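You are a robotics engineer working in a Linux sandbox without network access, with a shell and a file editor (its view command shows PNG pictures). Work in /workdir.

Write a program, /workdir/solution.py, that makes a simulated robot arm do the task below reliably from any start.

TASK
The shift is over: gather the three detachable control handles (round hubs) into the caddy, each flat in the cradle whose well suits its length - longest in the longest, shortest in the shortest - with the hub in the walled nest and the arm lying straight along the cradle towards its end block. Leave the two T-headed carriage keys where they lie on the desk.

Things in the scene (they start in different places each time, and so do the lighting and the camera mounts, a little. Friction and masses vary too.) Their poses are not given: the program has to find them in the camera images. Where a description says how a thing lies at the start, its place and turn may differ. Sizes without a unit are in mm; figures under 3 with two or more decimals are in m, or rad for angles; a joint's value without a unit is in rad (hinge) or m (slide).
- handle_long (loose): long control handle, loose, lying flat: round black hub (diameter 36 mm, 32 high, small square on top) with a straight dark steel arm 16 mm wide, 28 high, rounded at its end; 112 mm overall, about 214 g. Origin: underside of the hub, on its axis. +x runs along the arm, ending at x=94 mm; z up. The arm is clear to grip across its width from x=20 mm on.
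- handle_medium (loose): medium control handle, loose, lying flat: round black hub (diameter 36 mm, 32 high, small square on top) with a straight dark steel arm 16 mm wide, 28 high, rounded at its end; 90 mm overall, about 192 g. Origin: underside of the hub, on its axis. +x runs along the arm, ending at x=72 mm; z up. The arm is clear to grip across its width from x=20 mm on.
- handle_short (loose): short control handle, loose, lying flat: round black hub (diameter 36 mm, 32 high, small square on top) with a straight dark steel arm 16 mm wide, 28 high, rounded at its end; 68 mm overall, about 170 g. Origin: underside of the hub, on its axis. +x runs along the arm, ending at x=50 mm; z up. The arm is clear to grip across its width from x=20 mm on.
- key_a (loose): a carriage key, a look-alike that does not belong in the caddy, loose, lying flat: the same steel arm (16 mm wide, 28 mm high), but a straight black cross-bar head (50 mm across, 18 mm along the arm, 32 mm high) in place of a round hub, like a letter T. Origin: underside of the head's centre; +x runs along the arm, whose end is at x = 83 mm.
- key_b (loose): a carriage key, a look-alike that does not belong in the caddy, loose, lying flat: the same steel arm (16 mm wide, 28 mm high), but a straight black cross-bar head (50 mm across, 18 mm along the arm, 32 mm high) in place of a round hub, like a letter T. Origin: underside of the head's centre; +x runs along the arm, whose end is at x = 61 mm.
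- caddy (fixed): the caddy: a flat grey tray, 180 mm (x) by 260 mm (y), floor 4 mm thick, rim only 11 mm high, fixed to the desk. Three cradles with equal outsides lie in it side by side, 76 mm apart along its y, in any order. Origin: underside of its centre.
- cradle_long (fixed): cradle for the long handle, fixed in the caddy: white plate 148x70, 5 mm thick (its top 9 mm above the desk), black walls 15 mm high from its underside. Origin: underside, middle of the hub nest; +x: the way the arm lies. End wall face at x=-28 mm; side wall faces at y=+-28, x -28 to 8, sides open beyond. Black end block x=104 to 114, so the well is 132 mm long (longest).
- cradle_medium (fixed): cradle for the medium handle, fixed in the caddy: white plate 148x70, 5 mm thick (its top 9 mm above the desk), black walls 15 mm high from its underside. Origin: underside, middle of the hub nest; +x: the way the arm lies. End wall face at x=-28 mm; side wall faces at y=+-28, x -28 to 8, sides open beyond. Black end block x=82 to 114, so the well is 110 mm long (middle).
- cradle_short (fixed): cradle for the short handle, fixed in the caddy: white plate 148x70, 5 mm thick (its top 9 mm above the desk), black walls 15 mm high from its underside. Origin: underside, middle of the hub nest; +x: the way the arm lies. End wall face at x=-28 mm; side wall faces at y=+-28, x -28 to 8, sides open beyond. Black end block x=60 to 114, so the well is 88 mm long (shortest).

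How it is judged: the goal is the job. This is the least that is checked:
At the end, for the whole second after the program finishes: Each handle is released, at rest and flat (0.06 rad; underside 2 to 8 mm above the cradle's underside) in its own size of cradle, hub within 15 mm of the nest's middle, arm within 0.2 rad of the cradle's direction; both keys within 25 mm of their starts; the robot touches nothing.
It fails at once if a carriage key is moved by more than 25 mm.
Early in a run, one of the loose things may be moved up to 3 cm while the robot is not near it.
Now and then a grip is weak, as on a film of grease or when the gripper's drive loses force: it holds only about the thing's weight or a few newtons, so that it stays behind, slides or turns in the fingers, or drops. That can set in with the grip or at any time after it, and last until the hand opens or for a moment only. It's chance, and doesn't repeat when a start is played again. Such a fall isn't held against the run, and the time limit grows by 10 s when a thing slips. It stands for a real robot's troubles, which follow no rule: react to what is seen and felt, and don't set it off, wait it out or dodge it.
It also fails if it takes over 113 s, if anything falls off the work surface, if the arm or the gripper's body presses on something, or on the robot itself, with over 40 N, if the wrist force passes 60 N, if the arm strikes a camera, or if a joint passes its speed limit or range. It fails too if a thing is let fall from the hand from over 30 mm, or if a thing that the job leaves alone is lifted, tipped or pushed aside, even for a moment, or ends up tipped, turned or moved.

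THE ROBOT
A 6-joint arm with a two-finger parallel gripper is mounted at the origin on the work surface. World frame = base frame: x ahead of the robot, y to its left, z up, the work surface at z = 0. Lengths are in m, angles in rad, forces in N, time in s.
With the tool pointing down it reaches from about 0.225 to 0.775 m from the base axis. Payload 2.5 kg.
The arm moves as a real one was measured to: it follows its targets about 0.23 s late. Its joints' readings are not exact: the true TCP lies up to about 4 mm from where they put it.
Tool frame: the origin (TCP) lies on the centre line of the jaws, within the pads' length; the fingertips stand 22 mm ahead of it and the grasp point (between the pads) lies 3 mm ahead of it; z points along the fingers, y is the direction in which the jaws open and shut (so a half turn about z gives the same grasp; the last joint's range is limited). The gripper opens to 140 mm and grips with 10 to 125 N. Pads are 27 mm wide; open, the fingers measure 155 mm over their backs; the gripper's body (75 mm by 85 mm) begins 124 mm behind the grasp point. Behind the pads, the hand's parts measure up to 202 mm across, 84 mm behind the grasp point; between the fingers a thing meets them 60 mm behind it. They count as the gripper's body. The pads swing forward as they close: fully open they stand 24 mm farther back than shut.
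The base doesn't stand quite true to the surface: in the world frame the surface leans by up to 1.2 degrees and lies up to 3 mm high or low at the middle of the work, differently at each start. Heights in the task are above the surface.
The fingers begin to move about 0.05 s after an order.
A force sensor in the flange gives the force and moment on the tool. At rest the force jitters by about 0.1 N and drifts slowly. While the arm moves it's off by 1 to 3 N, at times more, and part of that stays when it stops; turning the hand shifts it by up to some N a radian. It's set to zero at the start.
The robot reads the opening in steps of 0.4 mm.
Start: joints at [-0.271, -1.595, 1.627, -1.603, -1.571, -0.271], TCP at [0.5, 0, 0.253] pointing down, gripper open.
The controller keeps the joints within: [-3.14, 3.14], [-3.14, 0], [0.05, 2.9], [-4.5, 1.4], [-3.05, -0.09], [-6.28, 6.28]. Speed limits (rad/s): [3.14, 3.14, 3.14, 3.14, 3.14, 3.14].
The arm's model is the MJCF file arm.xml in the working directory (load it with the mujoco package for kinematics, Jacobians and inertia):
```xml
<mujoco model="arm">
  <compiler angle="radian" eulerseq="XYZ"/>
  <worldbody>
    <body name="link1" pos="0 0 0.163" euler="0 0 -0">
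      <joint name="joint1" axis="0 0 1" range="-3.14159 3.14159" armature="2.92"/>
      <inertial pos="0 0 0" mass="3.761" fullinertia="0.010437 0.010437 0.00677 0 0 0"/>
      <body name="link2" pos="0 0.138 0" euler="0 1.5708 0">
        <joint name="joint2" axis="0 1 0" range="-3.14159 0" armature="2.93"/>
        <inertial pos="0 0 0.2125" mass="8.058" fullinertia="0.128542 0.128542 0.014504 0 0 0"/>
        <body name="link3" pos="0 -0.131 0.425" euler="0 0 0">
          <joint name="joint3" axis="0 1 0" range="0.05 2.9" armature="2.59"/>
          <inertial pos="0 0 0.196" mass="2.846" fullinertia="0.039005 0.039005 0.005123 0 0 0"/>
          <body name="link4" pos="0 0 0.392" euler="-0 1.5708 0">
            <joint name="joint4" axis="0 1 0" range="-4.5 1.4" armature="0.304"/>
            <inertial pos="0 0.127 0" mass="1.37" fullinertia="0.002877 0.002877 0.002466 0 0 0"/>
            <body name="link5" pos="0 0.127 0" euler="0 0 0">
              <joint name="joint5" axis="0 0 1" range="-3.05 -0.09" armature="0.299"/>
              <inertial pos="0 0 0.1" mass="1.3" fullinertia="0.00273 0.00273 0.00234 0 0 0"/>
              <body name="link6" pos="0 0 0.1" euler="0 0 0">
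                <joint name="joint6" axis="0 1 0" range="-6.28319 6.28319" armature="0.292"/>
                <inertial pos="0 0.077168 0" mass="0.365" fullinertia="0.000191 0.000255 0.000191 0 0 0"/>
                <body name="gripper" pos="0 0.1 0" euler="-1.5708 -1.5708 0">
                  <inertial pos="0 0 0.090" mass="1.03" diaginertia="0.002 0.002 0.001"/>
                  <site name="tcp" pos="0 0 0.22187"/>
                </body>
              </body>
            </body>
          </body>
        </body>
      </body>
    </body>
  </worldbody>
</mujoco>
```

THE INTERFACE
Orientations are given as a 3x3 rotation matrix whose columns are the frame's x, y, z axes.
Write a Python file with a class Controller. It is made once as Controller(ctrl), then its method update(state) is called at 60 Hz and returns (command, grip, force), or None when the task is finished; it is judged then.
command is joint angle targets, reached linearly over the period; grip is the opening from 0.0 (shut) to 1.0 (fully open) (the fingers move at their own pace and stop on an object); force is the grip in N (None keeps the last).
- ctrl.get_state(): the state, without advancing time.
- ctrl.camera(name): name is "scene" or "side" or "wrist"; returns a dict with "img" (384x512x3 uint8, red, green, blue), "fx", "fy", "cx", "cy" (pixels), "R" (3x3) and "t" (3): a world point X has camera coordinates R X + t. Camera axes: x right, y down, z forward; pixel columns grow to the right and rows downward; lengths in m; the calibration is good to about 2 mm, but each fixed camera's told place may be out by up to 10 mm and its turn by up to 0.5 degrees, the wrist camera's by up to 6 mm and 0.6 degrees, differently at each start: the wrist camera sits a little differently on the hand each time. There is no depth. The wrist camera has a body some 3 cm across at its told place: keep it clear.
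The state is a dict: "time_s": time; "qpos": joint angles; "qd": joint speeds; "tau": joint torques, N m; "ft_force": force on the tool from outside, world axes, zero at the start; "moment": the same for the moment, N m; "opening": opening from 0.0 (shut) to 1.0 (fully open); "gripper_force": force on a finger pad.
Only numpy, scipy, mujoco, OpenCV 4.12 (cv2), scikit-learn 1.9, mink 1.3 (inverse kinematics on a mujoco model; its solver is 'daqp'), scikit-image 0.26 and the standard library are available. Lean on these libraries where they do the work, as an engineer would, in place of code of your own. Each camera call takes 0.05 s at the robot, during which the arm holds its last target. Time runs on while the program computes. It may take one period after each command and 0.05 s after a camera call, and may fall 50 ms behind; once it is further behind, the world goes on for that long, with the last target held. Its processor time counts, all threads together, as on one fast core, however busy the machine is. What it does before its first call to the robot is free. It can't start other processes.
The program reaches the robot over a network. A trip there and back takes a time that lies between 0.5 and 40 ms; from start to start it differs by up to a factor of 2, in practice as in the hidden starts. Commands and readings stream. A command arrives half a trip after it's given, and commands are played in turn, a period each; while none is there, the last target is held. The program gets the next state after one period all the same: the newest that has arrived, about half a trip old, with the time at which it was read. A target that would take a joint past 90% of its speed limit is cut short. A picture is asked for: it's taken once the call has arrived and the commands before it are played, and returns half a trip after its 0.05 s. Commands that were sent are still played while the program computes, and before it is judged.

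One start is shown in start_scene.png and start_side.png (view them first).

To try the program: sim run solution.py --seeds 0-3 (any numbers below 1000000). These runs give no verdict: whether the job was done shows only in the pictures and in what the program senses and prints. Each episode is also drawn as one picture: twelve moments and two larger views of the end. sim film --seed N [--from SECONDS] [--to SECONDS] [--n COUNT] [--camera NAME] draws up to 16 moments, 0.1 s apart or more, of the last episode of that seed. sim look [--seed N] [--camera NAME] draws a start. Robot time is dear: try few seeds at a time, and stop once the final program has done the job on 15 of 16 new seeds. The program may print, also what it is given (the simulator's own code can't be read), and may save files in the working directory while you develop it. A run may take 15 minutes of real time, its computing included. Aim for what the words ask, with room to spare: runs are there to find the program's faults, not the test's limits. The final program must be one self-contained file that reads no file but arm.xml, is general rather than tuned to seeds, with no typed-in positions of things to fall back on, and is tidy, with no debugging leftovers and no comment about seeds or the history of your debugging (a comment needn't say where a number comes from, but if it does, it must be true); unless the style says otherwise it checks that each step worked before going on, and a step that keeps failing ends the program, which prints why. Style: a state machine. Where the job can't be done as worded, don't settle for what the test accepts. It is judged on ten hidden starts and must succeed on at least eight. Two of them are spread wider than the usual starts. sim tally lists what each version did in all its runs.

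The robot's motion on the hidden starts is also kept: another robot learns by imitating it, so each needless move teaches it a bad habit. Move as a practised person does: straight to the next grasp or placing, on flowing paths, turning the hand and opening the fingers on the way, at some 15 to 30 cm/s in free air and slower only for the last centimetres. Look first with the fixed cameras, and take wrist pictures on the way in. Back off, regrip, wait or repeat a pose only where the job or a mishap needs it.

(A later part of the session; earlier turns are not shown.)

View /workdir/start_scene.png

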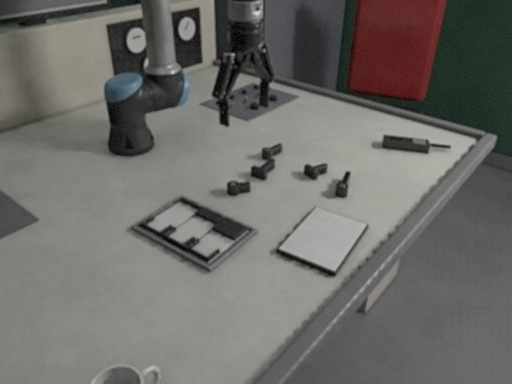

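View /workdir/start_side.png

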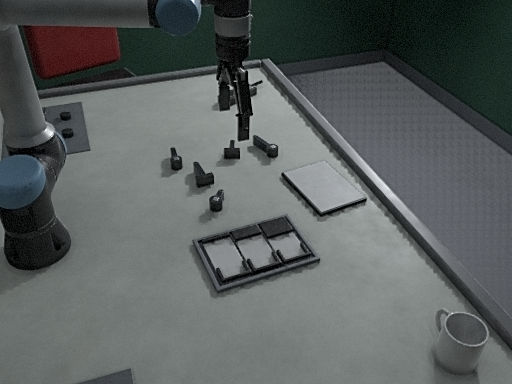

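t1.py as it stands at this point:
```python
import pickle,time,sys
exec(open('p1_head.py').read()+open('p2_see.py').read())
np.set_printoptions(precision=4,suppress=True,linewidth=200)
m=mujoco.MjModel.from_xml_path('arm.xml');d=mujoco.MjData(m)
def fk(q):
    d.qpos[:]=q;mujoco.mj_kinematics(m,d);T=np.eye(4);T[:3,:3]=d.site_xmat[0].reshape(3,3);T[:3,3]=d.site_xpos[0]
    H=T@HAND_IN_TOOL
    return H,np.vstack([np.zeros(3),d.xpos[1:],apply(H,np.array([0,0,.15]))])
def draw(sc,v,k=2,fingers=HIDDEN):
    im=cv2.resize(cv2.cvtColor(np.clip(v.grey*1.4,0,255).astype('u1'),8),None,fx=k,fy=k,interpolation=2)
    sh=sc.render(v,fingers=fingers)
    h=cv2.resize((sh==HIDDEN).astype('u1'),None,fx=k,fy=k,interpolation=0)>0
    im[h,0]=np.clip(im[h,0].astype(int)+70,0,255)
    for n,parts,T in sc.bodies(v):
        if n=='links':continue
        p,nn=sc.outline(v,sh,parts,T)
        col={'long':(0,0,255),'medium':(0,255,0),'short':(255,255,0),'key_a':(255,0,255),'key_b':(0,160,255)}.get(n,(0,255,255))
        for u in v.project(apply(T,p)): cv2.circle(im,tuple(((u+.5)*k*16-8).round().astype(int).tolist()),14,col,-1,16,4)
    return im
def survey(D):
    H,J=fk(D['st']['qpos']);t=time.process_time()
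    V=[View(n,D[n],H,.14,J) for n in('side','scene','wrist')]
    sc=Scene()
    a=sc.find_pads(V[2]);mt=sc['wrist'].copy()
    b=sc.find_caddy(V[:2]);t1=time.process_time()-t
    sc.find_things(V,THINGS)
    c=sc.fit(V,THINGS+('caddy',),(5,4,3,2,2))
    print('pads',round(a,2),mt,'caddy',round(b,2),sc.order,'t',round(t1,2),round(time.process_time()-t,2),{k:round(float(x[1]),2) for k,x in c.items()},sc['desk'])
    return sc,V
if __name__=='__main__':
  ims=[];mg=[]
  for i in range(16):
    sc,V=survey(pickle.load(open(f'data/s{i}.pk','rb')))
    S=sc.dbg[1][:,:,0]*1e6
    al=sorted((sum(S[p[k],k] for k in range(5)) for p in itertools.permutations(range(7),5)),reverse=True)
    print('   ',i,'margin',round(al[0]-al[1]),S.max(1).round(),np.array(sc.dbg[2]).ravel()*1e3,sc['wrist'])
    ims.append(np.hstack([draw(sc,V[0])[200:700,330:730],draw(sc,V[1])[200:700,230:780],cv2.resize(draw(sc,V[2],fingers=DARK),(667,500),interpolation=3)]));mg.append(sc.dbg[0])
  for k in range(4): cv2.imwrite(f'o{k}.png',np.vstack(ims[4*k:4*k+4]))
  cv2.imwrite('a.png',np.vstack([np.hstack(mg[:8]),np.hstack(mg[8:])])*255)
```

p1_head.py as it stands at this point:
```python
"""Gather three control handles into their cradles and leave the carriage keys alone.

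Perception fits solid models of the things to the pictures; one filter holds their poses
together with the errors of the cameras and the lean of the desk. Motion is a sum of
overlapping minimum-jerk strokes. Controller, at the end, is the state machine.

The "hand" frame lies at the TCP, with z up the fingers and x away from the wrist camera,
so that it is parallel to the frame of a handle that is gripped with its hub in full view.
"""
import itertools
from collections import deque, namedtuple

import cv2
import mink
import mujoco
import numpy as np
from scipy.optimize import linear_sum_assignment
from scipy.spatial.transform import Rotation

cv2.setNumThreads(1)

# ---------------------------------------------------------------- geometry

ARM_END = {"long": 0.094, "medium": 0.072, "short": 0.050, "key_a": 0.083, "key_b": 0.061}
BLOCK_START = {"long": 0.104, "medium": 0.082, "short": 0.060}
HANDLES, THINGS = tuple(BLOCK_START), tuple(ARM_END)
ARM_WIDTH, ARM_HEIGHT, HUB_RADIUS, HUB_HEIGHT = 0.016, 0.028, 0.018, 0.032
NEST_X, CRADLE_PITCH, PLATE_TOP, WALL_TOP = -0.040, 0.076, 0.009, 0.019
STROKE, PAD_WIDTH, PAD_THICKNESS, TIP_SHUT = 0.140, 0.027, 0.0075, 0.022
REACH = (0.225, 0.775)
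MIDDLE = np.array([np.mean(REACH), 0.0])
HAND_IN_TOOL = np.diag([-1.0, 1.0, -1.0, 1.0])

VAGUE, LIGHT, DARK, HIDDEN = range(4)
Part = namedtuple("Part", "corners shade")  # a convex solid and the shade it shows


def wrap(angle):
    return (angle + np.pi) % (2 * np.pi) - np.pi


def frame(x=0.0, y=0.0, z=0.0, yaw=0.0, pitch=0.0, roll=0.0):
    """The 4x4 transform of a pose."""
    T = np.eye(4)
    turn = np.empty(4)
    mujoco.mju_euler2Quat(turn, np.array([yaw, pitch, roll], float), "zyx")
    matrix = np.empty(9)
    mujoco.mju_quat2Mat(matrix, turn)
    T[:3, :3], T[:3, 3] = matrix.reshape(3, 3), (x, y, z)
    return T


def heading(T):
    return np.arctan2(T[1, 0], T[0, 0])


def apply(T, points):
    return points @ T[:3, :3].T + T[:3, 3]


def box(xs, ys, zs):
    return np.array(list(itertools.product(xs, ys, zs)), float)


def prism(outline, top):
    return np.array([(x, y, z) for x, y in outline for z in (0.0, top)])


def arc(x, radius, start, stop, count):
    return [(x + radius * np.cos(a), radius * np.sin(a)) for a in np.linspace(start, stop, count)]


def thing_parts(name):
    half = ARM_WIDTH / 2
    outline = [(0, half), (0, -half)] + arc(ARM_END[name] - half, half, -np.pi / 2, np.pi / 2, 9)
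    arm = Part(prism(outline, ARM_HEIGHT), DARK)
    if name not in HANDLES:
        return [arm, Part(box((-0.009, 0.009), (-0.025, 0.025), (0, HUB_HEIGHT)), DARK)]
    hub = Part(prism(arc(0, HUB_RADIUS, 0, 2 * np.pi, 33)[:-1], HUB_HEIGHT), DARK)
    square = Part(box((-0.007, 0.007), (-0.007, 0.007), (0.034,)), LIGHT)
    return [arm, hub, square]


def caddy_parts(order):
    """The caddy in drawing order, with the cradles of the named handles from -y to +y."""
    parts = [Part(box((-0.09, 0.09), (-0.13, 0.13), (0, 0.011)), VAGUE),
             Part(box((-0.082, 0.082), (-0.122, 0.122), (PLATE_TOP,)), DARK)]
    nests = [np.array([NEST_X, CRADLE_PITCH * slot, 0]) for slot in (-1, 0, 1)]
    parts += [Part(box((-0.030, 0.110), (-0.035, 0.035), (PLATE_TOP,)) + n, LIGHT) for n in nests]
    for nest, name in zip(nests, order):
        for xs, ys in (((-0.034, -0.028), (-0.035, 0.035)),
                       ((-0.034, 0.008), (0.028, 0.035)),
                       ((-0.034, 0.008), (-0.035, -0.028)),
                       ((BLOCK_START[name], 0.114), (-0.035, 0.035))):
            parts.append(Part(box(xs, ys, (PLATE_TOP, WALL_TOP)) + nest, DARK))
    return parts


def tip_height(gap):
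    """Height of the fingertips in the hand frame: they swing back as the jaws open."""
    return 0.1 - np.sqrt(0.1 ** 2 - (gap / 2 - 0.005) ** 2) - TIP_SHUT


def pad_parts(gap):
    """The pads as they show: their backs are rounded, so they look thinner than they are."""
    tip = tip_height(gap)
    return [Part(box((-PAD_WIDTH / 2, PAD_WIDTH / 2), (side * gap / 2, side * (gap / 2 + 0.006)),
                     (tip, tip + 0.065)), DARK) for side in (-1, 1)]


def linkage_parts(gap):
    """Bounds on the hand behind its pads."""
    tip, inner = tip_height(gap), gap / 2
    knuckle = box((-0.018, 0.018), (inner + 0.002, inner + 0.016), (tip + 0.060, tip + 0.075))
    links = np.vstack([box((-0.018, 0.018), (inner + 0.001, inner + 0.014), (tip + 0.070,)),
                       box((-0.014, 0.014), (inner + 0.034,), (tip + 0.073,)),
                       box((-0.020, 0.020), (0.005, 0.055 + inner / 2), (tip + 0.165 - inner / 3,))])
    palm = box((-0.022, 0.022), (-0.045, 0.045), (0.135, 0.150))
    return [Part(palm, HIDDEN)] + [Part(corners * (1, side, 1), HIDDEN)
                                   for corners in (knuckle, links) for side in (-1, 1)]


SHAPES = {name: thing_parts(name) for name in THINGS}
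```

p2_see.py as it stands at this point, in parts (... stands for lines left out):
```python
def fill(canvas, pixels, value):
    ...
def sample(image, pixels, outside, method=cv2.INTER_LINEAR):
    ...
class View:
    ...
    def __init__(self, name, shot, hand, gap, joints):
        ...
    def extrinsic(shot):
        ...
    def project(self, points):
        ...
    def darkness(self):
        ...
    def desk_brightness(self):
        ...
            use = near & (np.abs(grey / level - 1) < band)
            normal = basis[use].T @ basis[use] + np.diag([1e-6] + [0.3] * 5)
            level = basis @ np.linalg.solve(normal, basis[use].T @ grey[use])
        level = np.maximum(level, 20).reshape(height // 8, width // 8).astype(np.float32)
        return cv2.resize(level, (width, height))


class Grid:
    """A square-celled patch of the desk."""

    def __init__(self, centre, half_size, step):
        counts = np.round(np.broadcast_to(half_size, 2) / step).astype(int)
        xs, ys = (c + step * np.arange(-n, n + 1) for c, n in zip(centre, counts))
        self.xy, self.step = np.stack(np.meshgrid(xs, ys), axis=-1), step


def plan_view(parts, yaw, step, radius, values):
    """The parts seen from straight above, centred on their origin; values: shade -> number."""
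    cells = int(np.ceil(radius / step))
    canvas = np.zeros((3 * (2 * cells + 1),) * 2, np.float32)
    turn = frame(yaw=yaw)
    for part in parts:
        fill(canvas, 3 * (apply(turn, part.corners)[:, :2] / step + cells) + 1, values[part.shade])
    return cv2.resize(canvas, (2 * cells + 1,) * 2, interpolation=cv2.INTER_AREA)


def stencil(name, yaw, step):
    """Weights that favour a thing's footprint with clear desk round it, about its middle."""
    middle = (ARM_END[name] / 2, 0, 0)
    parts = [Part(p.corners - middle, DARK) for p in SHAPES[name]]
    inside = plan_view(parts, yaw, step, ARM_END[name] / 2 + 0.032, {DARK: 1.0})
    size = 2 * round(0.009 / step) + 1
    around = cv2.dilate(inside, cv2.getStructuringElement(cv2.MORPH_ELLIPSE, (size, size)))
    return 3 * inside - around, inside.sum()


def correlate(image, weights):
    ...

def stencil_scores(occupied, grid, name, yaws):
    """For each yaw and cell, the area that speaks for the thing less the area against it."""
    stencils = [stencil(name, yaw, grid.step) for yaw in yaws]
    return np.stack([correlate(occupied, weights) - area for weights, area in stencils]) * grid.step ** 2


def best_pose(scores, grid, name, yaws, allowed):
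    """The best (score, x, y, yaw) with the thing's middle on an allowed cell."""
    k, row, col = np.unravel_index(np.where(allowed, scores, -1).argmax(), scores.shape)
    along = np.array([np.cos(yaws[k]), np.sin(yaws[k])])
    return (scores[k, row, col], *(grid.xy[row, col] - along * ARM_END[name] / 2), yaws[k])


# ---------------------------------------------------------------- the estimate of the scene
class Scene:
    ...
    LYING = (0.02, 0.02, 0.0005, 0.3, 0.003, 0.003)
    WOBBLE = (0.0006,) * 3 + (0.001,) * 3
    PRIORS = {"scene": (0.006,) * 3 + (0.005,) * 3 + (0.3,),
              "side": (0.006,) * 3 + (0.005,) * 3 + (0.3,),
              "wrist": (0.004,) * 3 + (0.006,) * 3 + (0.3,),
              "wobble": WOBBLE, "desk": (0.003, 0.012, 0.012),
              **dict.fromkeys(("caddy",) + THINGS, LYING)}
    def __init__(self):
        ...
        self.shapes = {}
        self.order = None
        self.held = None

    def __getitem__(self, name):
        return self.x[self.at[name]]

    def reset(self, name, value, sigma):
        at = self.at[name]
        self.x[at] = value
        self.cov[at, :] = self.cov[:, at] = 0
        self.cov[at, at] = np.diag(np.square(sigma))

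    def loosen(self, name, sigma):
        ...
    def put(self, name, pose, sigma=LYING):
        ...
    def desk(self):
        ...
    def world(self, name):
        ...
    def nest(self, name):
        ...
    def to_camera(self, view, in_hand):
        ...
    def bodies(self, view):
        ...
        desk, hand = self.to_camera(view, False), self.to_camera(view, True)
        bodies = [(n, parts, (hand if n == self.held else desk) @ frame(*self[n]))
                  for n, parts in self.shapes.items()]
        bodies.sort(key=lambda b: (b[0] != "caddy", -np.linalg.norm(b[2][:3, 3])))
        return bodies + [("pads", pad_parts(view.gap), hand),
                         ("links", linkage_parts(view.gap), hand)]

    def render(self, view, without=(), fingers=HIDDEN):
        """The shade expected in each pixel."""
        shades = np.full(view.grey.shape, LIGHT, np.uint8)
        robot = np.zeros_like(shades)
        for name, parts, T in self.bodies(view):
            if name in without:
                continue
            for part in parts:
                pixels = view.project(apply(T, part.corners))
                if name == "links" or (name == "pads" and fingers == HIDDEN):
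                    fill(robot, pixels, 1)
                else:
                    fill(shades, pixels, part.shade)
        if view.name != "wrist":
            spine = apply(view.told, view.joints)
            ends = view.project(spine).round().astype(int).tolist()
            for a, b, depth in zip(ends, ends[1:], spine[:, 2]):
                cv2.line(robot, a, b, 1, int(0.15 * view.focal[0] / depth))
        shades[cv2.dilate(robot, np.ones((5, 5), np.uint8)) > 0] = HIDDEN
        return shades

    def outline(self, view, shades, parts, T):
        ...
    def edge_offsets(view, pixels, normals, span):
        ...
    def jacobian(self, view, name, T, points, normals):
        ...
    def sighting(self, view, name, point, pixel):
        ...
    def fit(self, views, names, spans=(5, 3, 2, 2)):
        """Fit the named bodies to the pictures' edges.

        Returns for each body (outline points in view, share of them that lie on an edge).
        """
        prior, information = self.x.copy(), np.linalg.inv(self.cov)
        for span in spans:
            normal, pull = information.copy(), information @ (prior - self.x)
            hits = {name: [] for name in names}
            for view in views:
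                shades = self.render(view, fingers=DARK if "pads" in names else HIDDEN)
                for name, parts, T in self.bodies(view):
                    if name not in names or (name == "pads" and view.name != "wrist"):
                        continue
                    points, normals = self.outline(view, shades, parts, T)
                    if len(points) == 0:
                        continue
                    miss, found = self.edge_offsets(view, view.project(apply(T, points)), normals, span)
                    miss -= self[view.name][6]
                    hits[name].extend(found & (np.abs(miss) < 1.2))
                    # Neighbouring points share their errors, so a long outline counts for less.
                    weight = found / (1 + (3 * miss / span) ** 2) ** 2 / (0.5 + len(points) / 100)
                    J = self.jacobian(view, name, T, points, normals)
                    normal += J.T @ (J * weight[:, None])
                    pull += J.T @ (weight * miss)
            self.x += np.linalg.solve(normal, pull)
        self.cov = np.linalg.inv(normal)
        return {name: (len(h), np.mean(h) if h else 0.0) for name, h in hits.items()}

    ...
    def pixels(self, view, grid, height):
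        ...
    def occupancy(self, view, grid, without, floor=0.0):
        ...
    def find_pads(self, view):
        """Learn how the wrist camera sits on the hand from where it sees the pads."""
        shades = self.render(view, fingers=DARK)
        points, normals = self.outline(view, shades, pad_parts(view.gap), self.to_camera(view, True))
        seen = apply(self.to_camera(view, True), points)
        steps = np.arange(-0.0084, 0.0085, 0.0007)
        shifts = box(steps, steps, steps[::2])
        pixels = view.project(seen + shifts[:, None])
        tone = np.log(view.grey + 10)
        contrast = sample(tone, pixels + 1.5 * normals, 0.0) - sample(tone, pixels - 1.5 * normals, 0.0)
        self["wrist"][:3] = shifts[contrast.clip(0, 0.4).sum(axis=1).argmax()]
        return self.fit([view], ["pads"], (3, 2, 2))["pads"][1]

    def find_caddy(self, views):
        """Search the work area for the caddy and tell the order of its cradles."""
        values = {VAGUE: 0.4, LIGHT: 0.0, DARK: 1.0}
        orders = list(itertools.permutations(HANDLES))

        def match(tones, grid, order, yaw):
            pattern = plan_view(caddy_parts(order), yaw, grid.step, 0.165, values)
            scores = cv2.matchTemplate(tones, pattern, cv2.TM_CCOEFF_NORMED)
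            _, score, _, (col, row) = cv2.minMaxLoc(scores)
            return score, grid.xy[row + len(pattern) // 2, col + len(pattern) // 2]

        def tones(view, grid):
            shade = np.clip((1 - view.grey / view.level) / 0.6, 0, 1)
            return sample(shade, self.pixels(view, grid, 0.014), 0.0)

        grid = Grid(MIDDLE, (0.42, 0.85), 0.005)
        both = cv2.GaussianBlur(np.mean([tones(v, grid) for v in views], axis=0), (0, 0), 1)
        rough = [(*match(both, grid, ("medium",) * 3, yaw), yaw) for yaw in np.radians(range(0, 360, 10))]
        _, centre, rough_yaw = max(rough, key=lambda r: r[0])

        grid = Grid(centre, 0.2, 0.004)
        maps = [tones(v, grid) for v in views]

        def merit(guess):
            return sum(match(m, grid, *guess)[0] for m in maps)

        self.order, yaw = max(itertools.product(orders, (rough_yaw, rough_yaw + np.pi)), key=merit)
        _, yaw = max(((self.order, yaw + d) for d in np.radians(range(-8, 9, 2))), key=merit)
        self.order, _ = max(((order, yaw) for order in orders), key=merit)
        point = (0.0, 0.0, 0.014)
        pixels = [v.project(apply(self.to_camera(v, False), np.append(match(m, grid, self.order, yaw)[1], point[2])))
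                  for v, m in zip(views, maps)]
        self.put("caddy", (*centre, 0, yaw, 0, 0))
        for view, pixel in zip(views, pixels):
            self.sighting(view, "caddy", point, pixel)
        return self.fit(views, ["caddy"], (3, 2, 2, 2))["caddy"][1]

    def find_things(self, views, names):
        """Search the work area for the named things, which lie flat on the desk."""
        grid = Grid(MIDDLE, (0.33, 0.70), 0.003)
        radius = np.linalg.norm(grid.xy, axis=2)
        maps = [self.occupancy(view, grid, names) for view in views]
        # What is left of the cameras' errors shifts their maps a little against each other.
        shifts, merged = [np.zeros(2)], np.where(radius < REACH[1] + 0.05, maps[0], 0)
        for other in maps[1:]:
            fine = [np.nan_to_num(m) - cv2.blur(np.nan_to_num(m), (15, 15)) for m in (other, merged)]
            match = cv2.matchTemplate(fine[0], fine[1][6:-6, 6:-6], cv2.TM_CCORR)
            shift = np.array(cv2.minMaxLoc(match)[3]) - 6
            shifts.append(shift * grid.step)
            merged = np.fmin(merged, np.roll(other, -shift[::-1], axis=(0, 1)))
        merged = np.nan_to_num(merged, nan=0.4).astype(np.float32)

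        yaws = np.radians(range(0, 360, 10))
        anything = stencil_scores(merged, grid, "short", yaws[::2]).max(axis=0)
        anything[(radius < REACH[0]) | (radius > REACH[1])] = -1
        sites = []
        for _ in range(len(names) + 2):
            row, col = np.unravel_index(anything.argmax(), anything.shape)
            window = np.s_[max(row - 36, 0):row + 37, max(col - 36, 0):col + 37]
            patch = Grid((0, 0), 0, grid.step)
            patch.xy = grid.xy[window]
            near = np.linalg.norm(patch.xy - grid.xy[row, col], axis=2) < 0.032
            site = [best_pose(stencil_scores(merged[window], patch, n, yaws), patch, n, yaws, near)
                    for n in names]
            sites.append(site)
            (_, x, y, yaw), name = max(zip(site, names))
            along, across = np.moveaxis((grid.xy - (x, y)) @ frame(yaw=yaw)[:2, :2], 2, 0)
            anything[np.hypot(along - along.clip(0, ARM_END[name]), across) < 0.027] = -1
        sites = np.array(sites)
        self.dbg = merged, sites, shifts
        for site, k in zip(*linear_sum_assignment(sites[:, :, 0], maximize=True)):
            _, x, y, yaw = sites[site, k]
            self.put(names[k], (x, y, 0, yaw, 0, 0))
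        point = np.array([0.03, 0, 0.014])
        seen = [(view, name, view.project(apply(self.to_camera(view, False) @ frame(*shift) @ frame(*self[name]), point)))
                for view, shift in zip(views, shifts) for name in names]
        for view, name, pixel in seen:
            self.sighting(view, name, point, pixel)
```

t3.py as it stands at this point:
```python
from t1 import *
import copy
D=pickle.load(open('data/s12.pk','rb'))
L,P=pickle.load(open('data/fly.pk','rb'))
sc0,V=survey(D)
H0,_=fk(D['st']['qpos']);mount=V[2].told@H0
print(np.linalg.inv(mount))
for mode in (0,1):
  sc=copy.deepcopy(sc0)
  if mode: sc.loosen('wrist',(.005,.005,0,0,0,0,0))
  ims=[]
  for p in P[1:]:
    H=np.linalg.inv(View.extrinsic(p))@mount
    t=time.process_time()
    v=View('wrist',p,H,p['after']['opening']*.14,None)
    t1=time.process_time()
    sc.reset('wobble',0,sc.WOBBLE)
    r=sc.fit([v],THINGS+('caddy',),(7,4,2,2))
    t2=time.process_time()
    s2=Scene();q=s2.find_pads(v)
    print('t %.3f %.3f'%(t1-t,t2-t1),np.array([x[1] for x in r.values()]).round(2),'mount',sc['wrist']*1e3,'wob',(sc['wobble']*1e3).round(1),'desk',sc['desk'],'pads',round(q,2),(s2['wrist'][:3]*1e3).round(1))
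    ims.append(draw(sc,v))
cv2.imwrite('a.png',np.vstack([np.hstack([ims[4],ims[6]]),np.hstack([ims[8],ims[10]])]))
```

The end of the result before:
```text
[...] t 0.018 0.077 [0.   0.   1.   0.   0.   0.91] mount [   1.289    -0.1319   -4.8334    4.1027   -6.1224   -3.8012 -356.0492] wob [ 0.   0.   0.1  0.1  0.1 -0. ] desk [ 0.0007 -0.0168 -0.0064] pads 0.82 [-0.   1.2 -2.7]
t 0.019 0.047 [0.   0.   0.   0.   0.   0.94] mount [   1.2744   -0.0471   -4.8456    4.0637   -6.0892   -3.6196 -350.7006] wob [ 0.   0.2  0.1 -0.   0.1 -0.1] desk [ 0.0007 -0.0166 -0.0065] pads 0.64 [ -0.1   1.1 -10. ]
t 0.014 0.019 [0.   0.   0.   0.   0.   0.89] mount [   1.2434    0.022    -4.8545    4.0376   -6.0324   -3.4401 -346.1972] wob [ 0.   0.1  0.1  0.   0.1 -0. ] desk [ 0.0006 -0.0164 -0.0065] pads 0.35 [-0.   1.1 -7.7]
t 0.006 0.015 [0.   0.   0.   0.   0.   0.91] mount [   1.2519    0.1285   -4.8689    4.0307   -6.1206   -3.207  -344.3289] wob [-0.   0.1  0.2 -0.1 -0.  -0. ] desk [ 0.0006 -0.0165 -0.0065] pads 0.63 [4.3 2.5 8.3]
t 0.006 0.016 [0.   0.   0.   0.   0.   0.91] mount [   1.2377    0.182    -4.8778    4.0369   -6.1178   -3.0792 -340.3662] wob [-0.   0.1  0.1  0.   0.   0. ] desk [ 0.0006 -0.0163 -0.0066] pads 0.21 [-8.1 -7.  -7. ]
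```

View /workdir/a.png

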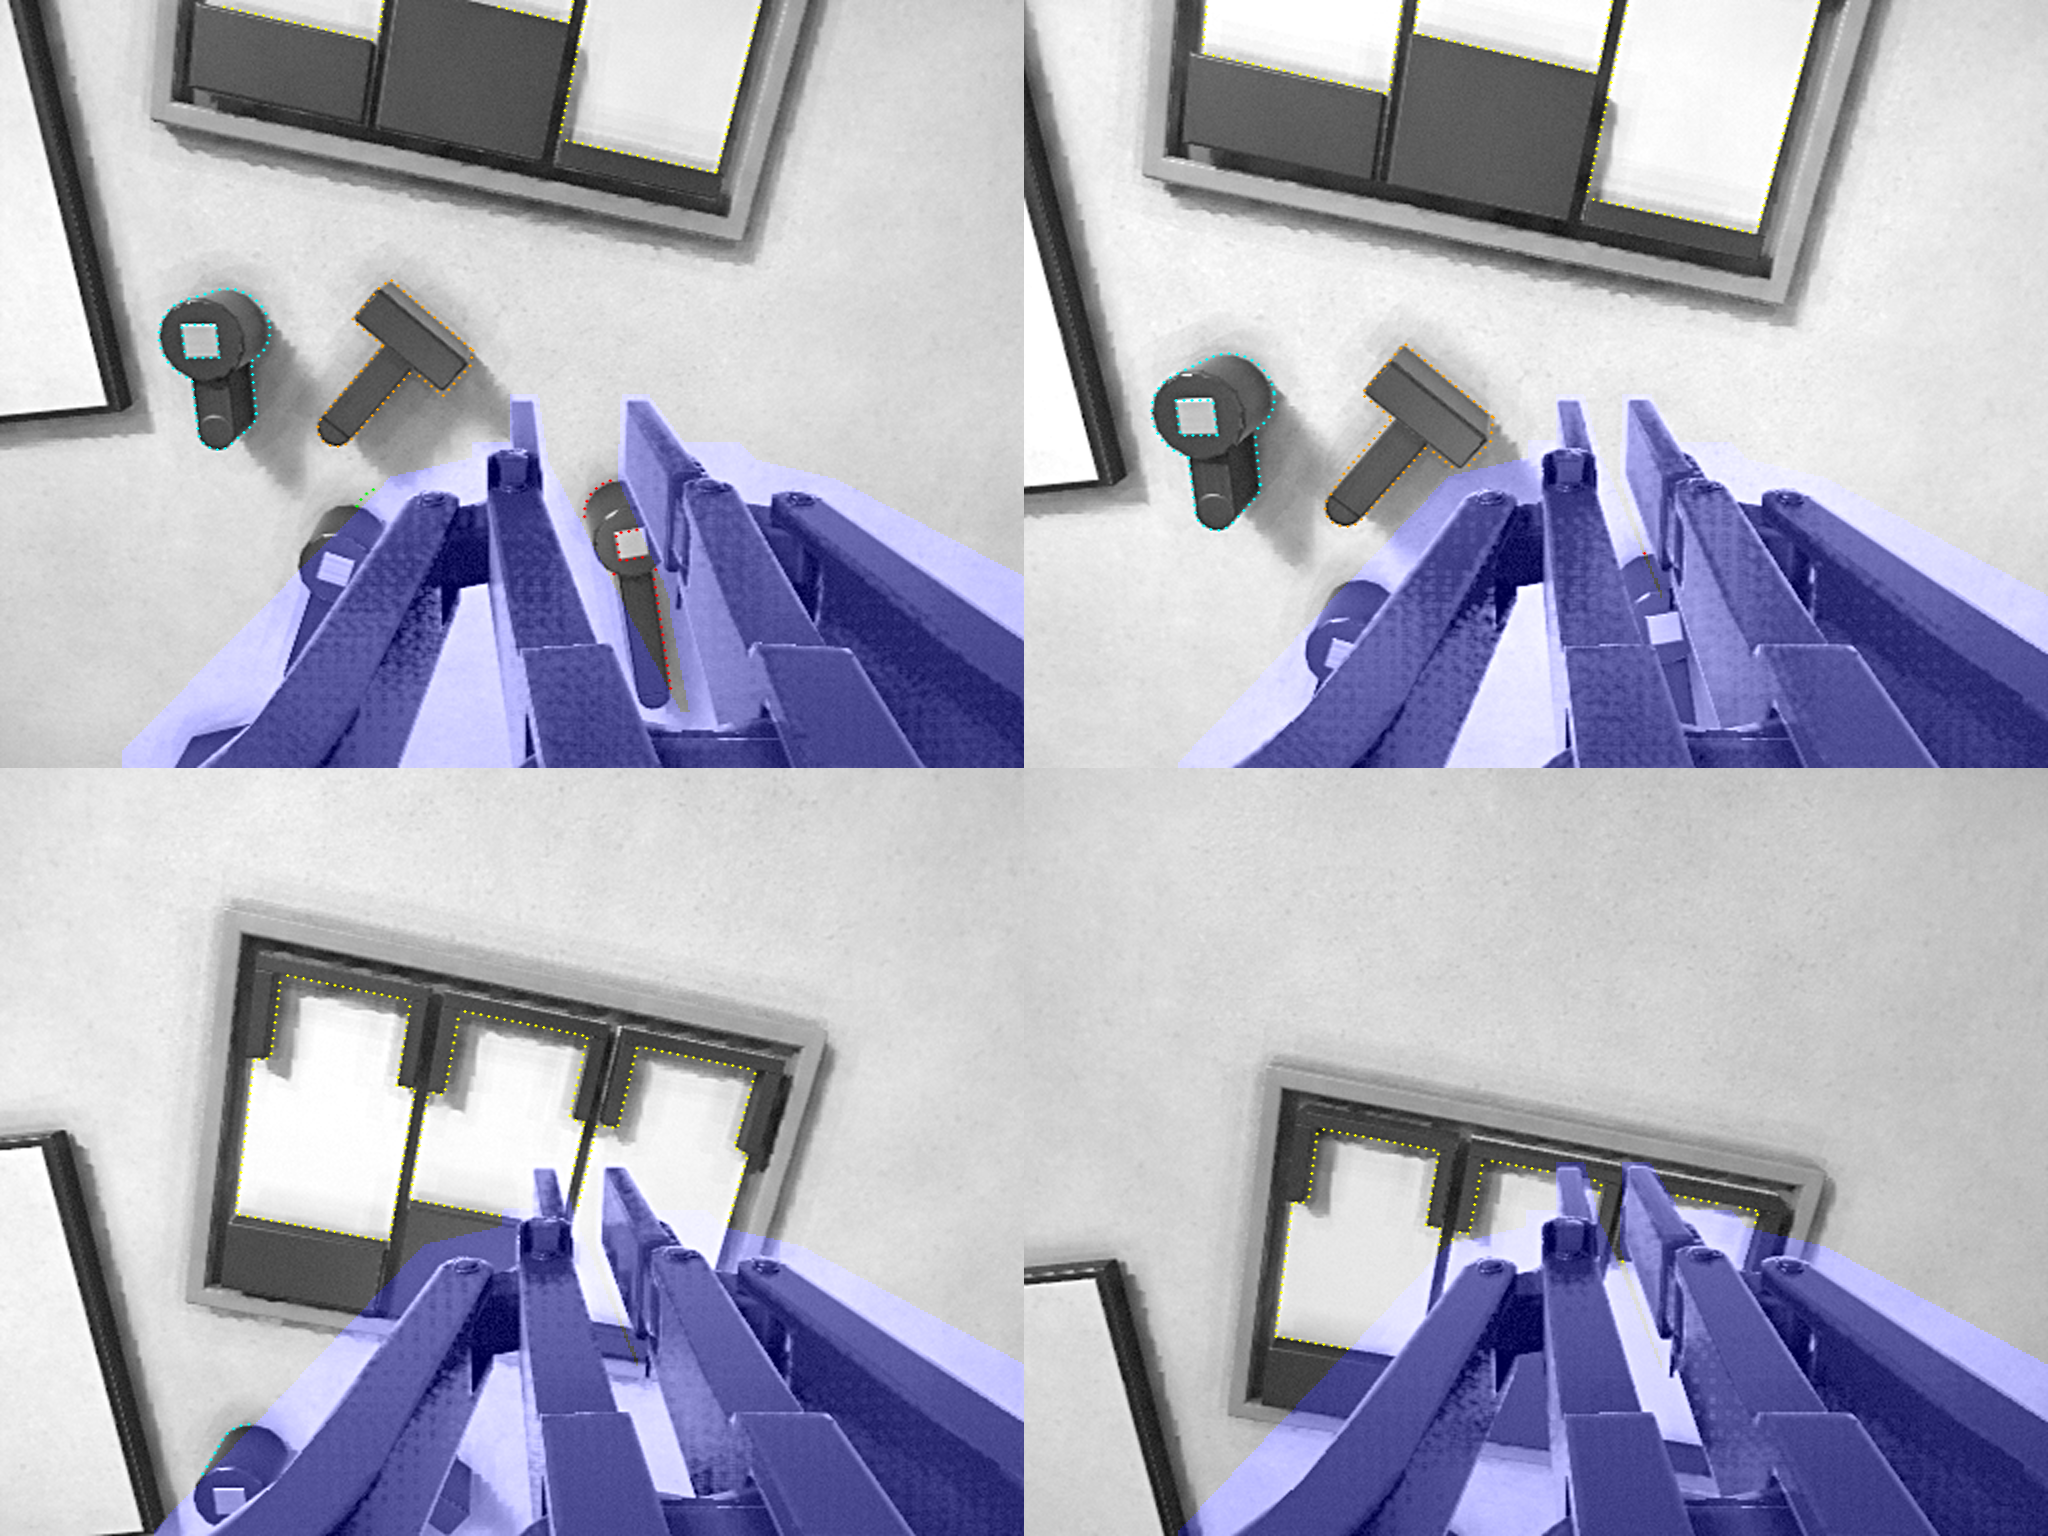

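```bash
cd /workdir; python - <<'E'
s=open('p1_head.py').read()
s=s.replace("(inner + 0.034,), (tip + 0.073,)","(inner + 0.034,), (tip + 0.077,)").replace("(0.005, 0.055 + inner / 2)","(0.009, 0.052 + inner / 2)")
s=s.replace('''def heading(T):
    return np.arctan2(T[1, 0], T[0, 0])
''','''def pose_of(T):
    """(x, y, z, yaw, pitch, roll) of a transform."""
    return np.r_[T[:3, 3], Rotation.from_matrix(T[:3, :3]).as_euler("ZYX")]
''')
s=s.replace("overlapping minimum-jerk strokes","overlapping smooth strokes")
open('p1_head.py','w').write(s)

s=open('p2_see.py').read()
a=s.index("        maps = [self.occupancy(view, grid, names)")
s=s[:a]+'''        maps = [self.occupancy(view, grid, names) for view in views]
        # What is left of the cameras' errors shifts their maps a little against each other.
        shifts, merged = [np.zeros(2)], maps[0]
        for other in maps[1:]:
            fine = [np.nan_to_num(m) * (radius < REACH[1]) for m in (other, merged)]
            fine = [m - cv2.blur(m, (15, 15)) for m in fine]
            match = cv2.matchTemplate(fine[0], fine[1][6:-6, 6:-6], cv2.TM_CCORR)
            shift = np.array(cv2.minMaxLoc(match)[3]) - 6
            shifts.append(shift * grid.step)
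            merged = np.fmin(merged, np.roll(other, -shift[::-1], axis=(0, 1)))
        merged = np.nan_to_num(merged, nan=0.4)

        yaws = np.radians(range(0, 360, 10))
        anything = stencil_scores(merged, grid, "short", yaws[::2]).max(axis=0)
        anything[(radius < REACH[0]) | (radius > REACH[1])] = -1
        sites = []
        for _ in range(len(names) + 1):
            row, col = np.unravel_index(anything.argmax(), anything.shape)
            window = np.s_[max(row - 34, 0):row + 35, max(col - 34, 0):col + 35]
            patch = Grid(grid.xy[window], grid.step)
            near = np.linalg.norm(patch.xy - grid.xy[row, col], axis=2) < 0.032
            sites.append([best_pose(merged[window], patch, name, yaws, near) for name in names])
            (_, x, y, yaw), name = max(zip(sites[-1], names))
            along, across = np.moveaxis((grid.xy - (x, y)) @ frame(yaw=yaw)[:2, :2], 2, 0)
            anything[np.hypot(along - along.clip(0, ARM_END[name]), across) < 0.033] = -1
        sites = np.array(sites)
        kinds, chosen = linear_sum_assignment(sites[:, :, 0].T, maximize=True)
        self.dbg = merged, sites, shifts
        for k, site in zip(kinds, chosen):
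            _, x, y, yaw = sites[site, k]
            self.put(names[k], (x, y, 0, yaw, 0, 0))
        point = np.array([0.03, 0, 0.014])
        seen = [(view, name, self.to_camera(view, False) @ frame(*shift) @ frame(*self[name]))
                for view, shift in zip(views, shifts) for name in names]
        for view, name, T in seen:
            self.sighting(view, name, point, view.project(apply(T, point)))
        self.sort_out(views, names, sites[chosen])

    def sort_out(self, views, names, sites):
        """Fit each likely shape at each site, and name the sites for the least mismatch."""
        settled = self.copy()
        settled.fit(views, names + ("caddy",), (4, 3, 2))
        costs, poses = np.full((len(names),) * 2, 1e9), {}
        for i, k in zip(*np.nonzero(sites[:, :, 0] > 0.55 * sites[:, :, 0].max(axis=1)[:, None])):
            trial, name = settled.copy(), names[i]
            pose = settled[name].copy()
            pose[[0, 1, 3]] += sites[i, k, 1:] - sites[i, i, 1:]
            trial.put(name, pose)
            trial.shapes[name] = SHAPES[names[k]]
            if k != i:
                trial.fit(views, [name], (4, 2))
            costs[i, k], poses[i, k] = trial.mismatch(views), trial[name]
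        self.costs = costs
        for i, k in zip(*linear_sum_assignment(costs)):
            if k != i and (i, k) in poses:
                settled.put(names[k], poses[i, k])
        self.x, self.cov = settled.x, settled.cov

    def mismatch(self, views):
        """The number of pixels that are not as dark or as light as expected."""
        total = 0.0
        for view in views:
            shades = self.render(view, squares=False)
            total += view.solid[shades == LIGHT].sum() + (1 - view.solid[shades == DARK]).sum()
        return total

    def refind(self, view, name):
        """Search round the place where a thing was; return the scene with it found, or None."""
        x, y, floor, yaw, _, _ = self[name]
        centre = apply(frame(x, y, 0, yaw), np.array([ARM_END[name] / 2, 0, 0]))[:2]
        grid = Grid.around(centre, 0.11, 0.0025)
        occupied = np.nan_to_num(self.occupancy(view, grid, [name], floor), nan=0.45)
        near = np.linalg.norm(grid.xy - centre, axis=2) < 0.05
        _, x, y, yaw = best_pose(occupied, grid, name, yaw + np.linspace(-0.6, 0.6, 11), near)
        trial = self.copy()
        trial.put(name, (x, y, floor, yaw, 0, 0))
        return trial if trial.fit([view], [name], (5, 3, 2))[name].good else None

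'''
s=s.replace('''class Grid:
    """A square-celled patch of the desk."""

    def __init__(self, centre, half_size, step):
        counts = np.round(np.broadcast_to(half_size, 2) / step).astype(int)
        xs, ys = (c + step * np.arange(-n, n + 1) for c, n in zip(centre, counts))
        self.xy, self.step = np.stack(np.meshgrid(xs, ys), axis=-1), step
''','''class Grid(namedtuple("Grid", "xy step")):
    """A patch of the desk in square cells."""

    @classmethod
    def around(cls, centre, half_size, step):
        counts = np.round(np.broadcast_to(half_size, 2) / step).astype(int)
        xs, ys = (c + step * np.arange(-n, n + 1) for c, n in zip(centre, counts))
        return cls(np.stack(np.meshgrid(xs, ys), axis=-1), step)


class Match(namedtuple("Match", "count share")):
    """How many points of an outline were in view, and the share of them found on an edge."""

    @property
    def seen(self):
        return self.count >= 15

    @property
    def good(self):
        return self.seen and self.share >= 0.62
''')
s=s.replace("Grid(MIDDLE","Grid.around(MIDDLE").replace("Grid(centre, 0.2","Grid.around(centre, 0.2")
s=s.replace('''def best_pose(scores, grid, name, yaws, allowed):
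    """The best (score, x, y, yaw) with the thing's middle on an allowed cell."""
''','''def best_pose(occupied, grid, name, yaws, allowed):
    """The best (score, x, y, yaw) with the thing's middle on an allowed cell."""
    scores = stencil_scores(occupied, grid, name, yaws)
''')
s=s.replace("def stencil(name","@functools.lru_cache(maxsize=None)\ndef stencil(name")
s=s.replace('''        """Fit the named bodies to the pictures' edges.

        Returns for each body (outline points in view, share of them that lie on an edge).
        """''','''        """Fit the named bodies to edges sought within the spans; return a Match for each."""''')
s=s.replace("{name: (len(h), np.mean","{name: Match(len(h), np.mean")
s=s.replace('["pads"][1]','["pads"]').replace('["caddy"][1]','["caddy"]')
s=s.replace("without=(), fingers=HIDDEN):","without=(), fingers=HIDDEN, squares=True):")
s=s.replace('''                else:
                    fill(shades, pixels, part.shade)''','''                elif squares or name == "caddy" or part.shade == DARK:
                    fill(shades, pixels, part.shade)''')
s=s.replace('''    def reset(self, name, value''','''    def copy(self):
        twin = copy.copy(self)
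        twin.x, twin.cov, twin.shapes = self.x.copy(), self.cov.copy(), dict(self.shapes)
        return twin

    def reset(self, name, value''')
open('p2_see.py','w').write(s)
s=open('p1_head.py').read().replace("import itertools","import copy\nimport functools\nimport itertools");open('p1_head.py','w').write(s)
s=open('t1.py').read()
s=s.replace("round(a,2)","round(a.share,2)").replace("round(b,2)","round(b.share,2)").replace("(5,4,3,2,2)","(2,2)").replace("range(7)","range(6)")
s=s.replace("    print('   ',i,","    C=sc.costs;bl=sorted(sum(C[k,p[k]] for k in range(5)) for p in itertools.permutations(range(5)))\n    print('   ',i,'m2',round(bl[1]-bl[0]),round(np.trace(C)-bl[0]),(C<1e8).sum(),")
open('t1.py','w').write(s)
E
python t1.py | cut -c1-260
```

```text
pads 0.89 [-0.0032  0.0036 -0.0018 -0.0014 -0.0019 -0.0009 -0.3226] caddy 1.0 ('medium', 'short', 'long') t 0.25 1.51 {'long': 0.94, 'medium': 0.93, 'short': 0.9, 'key_a': 0.88, 'key_b': 0.9, 'caddy': 0.94} [-0.0009  0.0166  0.0004]
    0 m2 218 0 17 margin 457 [1410. 1292.  976.  955. 1253.  322.] [ 0.  0.  3.  0. -3.  9.] [-0.0033  0.0034 -0.0018 -0.0016 -0.0015 -0.0021 -0.2746]
pads 0.71 [ 0.0022  0.0048 -0.0015 -0.0006 -0.0017 -0.0011 -0.1766] caddy 0.92 ('short', 'long', 'medium') t 0.21 1.45 {'long': 0.97, 'medium': 0.94, 'short': 0.92, 'key_a': 0.88, 'key_b': 0.97, 'caddy': 0.94} [0.     0.0018 0.0132]
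    1 m2 459 0 17 margin 643 [1030.  994. 1394. 1360. 1109.  383.] [ 0.  0. -3.  6.  3.  0.] [ 0.0025  0.0053 -0.0017 -0.0021 -0.0035  0.0008 -0.1603]
pads 0.75 [ 0.0013  0.0056 -0.0009  0.0008  0.0001 -0.0006 -0.2022] caddy 0.92 ('medium', 'long', 'short') t 0.19 1.38 {'long': 0.92, 'medium': 0.89, 'short': 0.86, 'key_a': 0.97, 'key_b': 0.89, 'caddy': 0.93} [-0.0022 -0.0041  0.0125]
    2 m2 139 0 16 margin 527 [1024. 1081. 1351. 1023. 1253.  404.] [ 0.  0. -9.  0. -6. -6.] [ 0.0014  0.0055 -0.0005  0.0038  0.0008 -0.     -0.2405]
pads 0.66 [ 0.0048  0.003   0.0056 -0.001  -0.0012 -0.0009 -0.0784] caddy 0.9 ('long', 'medium', 'short') t 0.19 1.45 {'long': 0.94, 'medium': 0.88, 'short': 0.93, 'key_a': 0.91, 'key_b': 0.95, 'caddy': 0.93} [ 0.003  -0.0191  0.0039]
    3 m2 299 0 17 margin 332 [1277.  917. 1314. 1033.  517.  299.] [ 0.  0. -3.  3.  0. 18.] [ 0.0056  0.0034  0.0047 -0.0004 -0.0061  0.0016 -0.2506]
pads 0.89 [ 0.0019 -0.0029  0.0006  0.0023  0.0001 -0.0003 -0.3285] caddy 0.94 ('short', 'long', 'medium') t 0.2 1.4 {'long': 0.95, 'medium': 0.97, 'short': 0.93, 'key_a': 0.89, 'key_b': 0.91, 'caddy': 0.94} [-0.0009 -0.0013  0.0167]
    4 m2 128 0 16 margin 591 [ 930.  978. 1389. 1391. 1228.  267.] [ 0.  0.  0. -3.  3.  6.] [ 0.0025 -0.0031  0.0003  0.0051 -0.002  -0.0006 -0.1602]
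pads 0.71 [ 0.0007 -0.001   0.0034  0.0002 -0.0006 -0.0014 -0.1101] caddy 0.91 ('medium', 'short', 'long') t 0.2 1.48 {'long': 0.94, 'medium': 0.88, 'short': 0.9, 'key_a': 0.97, 'key_b': 0.97, 'caddy': 0.95} [ 0.0015  0.0145 -0.0025]
    5 m2 576 0 16 margin 501 [1039. 1438. 1263. 1107. 1043.  242.] [ 0.  0.  0. -3.  6.  0.] [ 0.0011 -0.001   0.0034 -0.0011 -0.003  -0.0014 -0.2276]
pads 0.77 [ 0.0027  0.0024 -0.0057 -0.0011 -0.0017 -0.0014 -0.2679] caddy 0.78 ('medium', 'long', 'short') t 0.22 1.43 {'long': 0.88, 'medium': 0.95, 'short': 0.57, 'key_a': 0.95, 'key_b': 0.96, 'caddy': 0.93} [0.0012 0.0096 0.0047]
    6 m2 195 0 17 margin 26 [1595. 1001. 1066. 1096.  685.  711.] [ 0.  0. -3.  0. -3.  0.] [ 0.0028  0.0021 -0.0057 -0.0006 -0.002  -0.0029 -0.2968]
pads 0.87 [-0.0009  0.0022 -0.0032 -0.0004  0.0006 -0.0001 -0.1888] caddy 0.94 ('long', 'medium', 'short') t 0.19 1.44 {'long': 0.93, 'medium': 0.84, 'short': 0.92, 'key_a': 0.99, 'key_b': 0.98, 'caddy': 0.95} [-0.0007 -0.0048  0.0142]
    7 m2 745 0 16 margin 593 [1094. 1468. 1196.  984. 1182.  338.] [ 0.  0. -6.  0.  0. -9.] [-0.0012  0.002  -0.0031 -0.0021  0.0017 -0.0014 -0.2072]
pads 0.72 [-0.0015  0.0034 -0.0034  0.0026  0.0007 -0.0008 -0.2162] caddy 0.92 ('medium', 'long', 'short') t 0.2 1.5 {'long': 0.98, 'medium': 0.96, 'short': 0.98, 'key_a': 0.99, 'key_b': 0.8, 'caddy': 0.94} [-0.0024  0.0052 -0.0039]
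    8 m2 643 0 18 margin 485 [1092.  827. 1225.  944.  981.  219.] [ 0.  0.  3. -3. -6. 12.] [-0.0012  0.003  -0.0031  0.0053  0.0005 -0.0016 -0.2686]
pads 0.89 [ 0.0029  0.0015 -0.0026  0.0021  0.0002 -0.001  -0.1324] caddy 0.97 ('short', 'medium', 'long') t 0.2 1.43 {'long': 0.96, 'medium': 0.92, 'short': 0.94, 'key_a': 0.75, 'key_b': 0.95, 'caddy': 0.96} [-0.0012  0.0085 -0.0051]
    9 m2 326 0 15 margin 567 [ 996. 1122. 1472. 1156. 1338.  342.] [ 0.  0.  6.  0. 12. -3.] [ 0.0025  0.0021 -0.0025  0.0026  0.0023  0.0025 -0.1642]
pads 0.9 [ 0.0025  0.0054  0.0015  0.0014  0.0008 -0.0003 -0.2475] caddy 0.91 ('long', 'short', 'medium') t 0.2 1.42 {'long': 0.92, 'medium': 0.95, 'short': 0.93, 'key_a': 0.92, 'key_b': 0.99, 'caddy': 0.92} [-0.003  -0.0059 -0.0081]
    10 m2 637 0 17 margin 420 [1362. 1148.  941. 1051. 1210.  521.] [0. 0. 3. 0. 6. 9.] [ 0.0029  0.0053  0.0018  0.0042  0.0002  0.0003 -0.2746]
pads 0.7 [-0.0032  0.0039  0.0016 -0.0044 -0.0023 -0.     -0.2492] caddy 0.89 ('medium', 'long', 'short') t 0.2 1.43 {'long': 0.94, 'medium': 0.89, 'short': 0.97, 'key_a': 0.91, 'key_b': 0.94, 'caddy': 0.91} [-0.      0.0111  0.0072]
    11 m2 375 0 15 margin 488 [ 991. 1146. 1279. 1094. 1410.  321.] [  0.   0.  -3.   0.  -3. -15.] [-0.0029  0.0034  0.0017 -0.0033 -0.0031 -0.0028 -0.2276]
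pads 0.98 [-0.0003  0.0004 -0.0045  0.0028  0.0001  0.     -0.4671] caddy 0.92 ('medium', 'short', 'long') t 0.21 1.37 {'long': 0.95, 'medium': 0.87, 'short': 0.78, 'key_a': 0.88, 'key_b': 0.92, 'caddy': 0.93} [-0.0006 -0.0135 -0.0109]
    12 m2 332 0 16 margin 562 [1406.  948. 1207. 1127.  989.  386.] [0. 0. 3. 0. 3. 6.] [ 0.0003  0.0004 -0.0047  0.0031 -0.003  -0.0002 -0.4137]
pads 0.86 [ 0.0037  0.002  -0.0046  0.001  -0.0009 -0.0012 -0.2621] caddy 0.96 ('short', 'medium', 'long') t 0.21 1.41 {'long': 0.97, 'medium': 0.93, 'short': 0.94, 'key_a': 0.93, 'key_b': 0.99, 'caddy': 0.95} [-0.0008  0.0075  0.0031]
    13 m2 355 0 17 margin 637 [1490.  989. 1250. 1425.  943.  197.] [0. 0. 3. 0. 6. 6.] [ 0.0039  0.0025 -0.0048  0.0009 -0.0023  0.0012 -0.2349]
pads 0.96 [ 0.0018  0.0036 -0.0008  0.     -0.001  -0.0004 -0.312 ] caddy 0.97 ('medium', 'long', 'short') t 0.2 1.45 {'long': 0.86, 'medium': 0.99, 'short': 0.93, 'key_a': 0.89, 'key_b': 0.99, 'caddy': 0.88} [-0.0007 -0.0082 -0.0023]
    14 m2 481 0 18 margin 414 [1399. 1139.  924. 1214. 1007.  287.] [0. 0. 3. 3. 6. 6.] [ 0.0029  0.0031 -0.0009  0.0027 -0.0052 -0.0025 -0.28  ]
pads 0.76 [-0.0048  0.0015 -0.0046 -0.0004 -0.0016 -0.0013 -0.3396] caddy 0.95 ('short', 'long', 'medium') t 0.2 1.35 {'long': 0.92, 'medium': 0.84, 'short': 0.97, 'key_a': 0.89, 'key_b': 0.96, 'caddy': 0.94} [-0.0028 -0.0006  0.0175]
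    15 m2 374 0 15 margin 570 [ 972. 1463. 1148. 1214. 1371.  296.] [ 0.  0. -3.  0. -6.  3.] [-0.0044  0.0014 -0.0047 -0.0005 -0.0034 -0.0024 -0.3082]
[ WARN:0@24.580] global loadsave.cpp:1063 imwrite_ Unsupported depth image for selected encoder is fallbacked to CV_8U.
```

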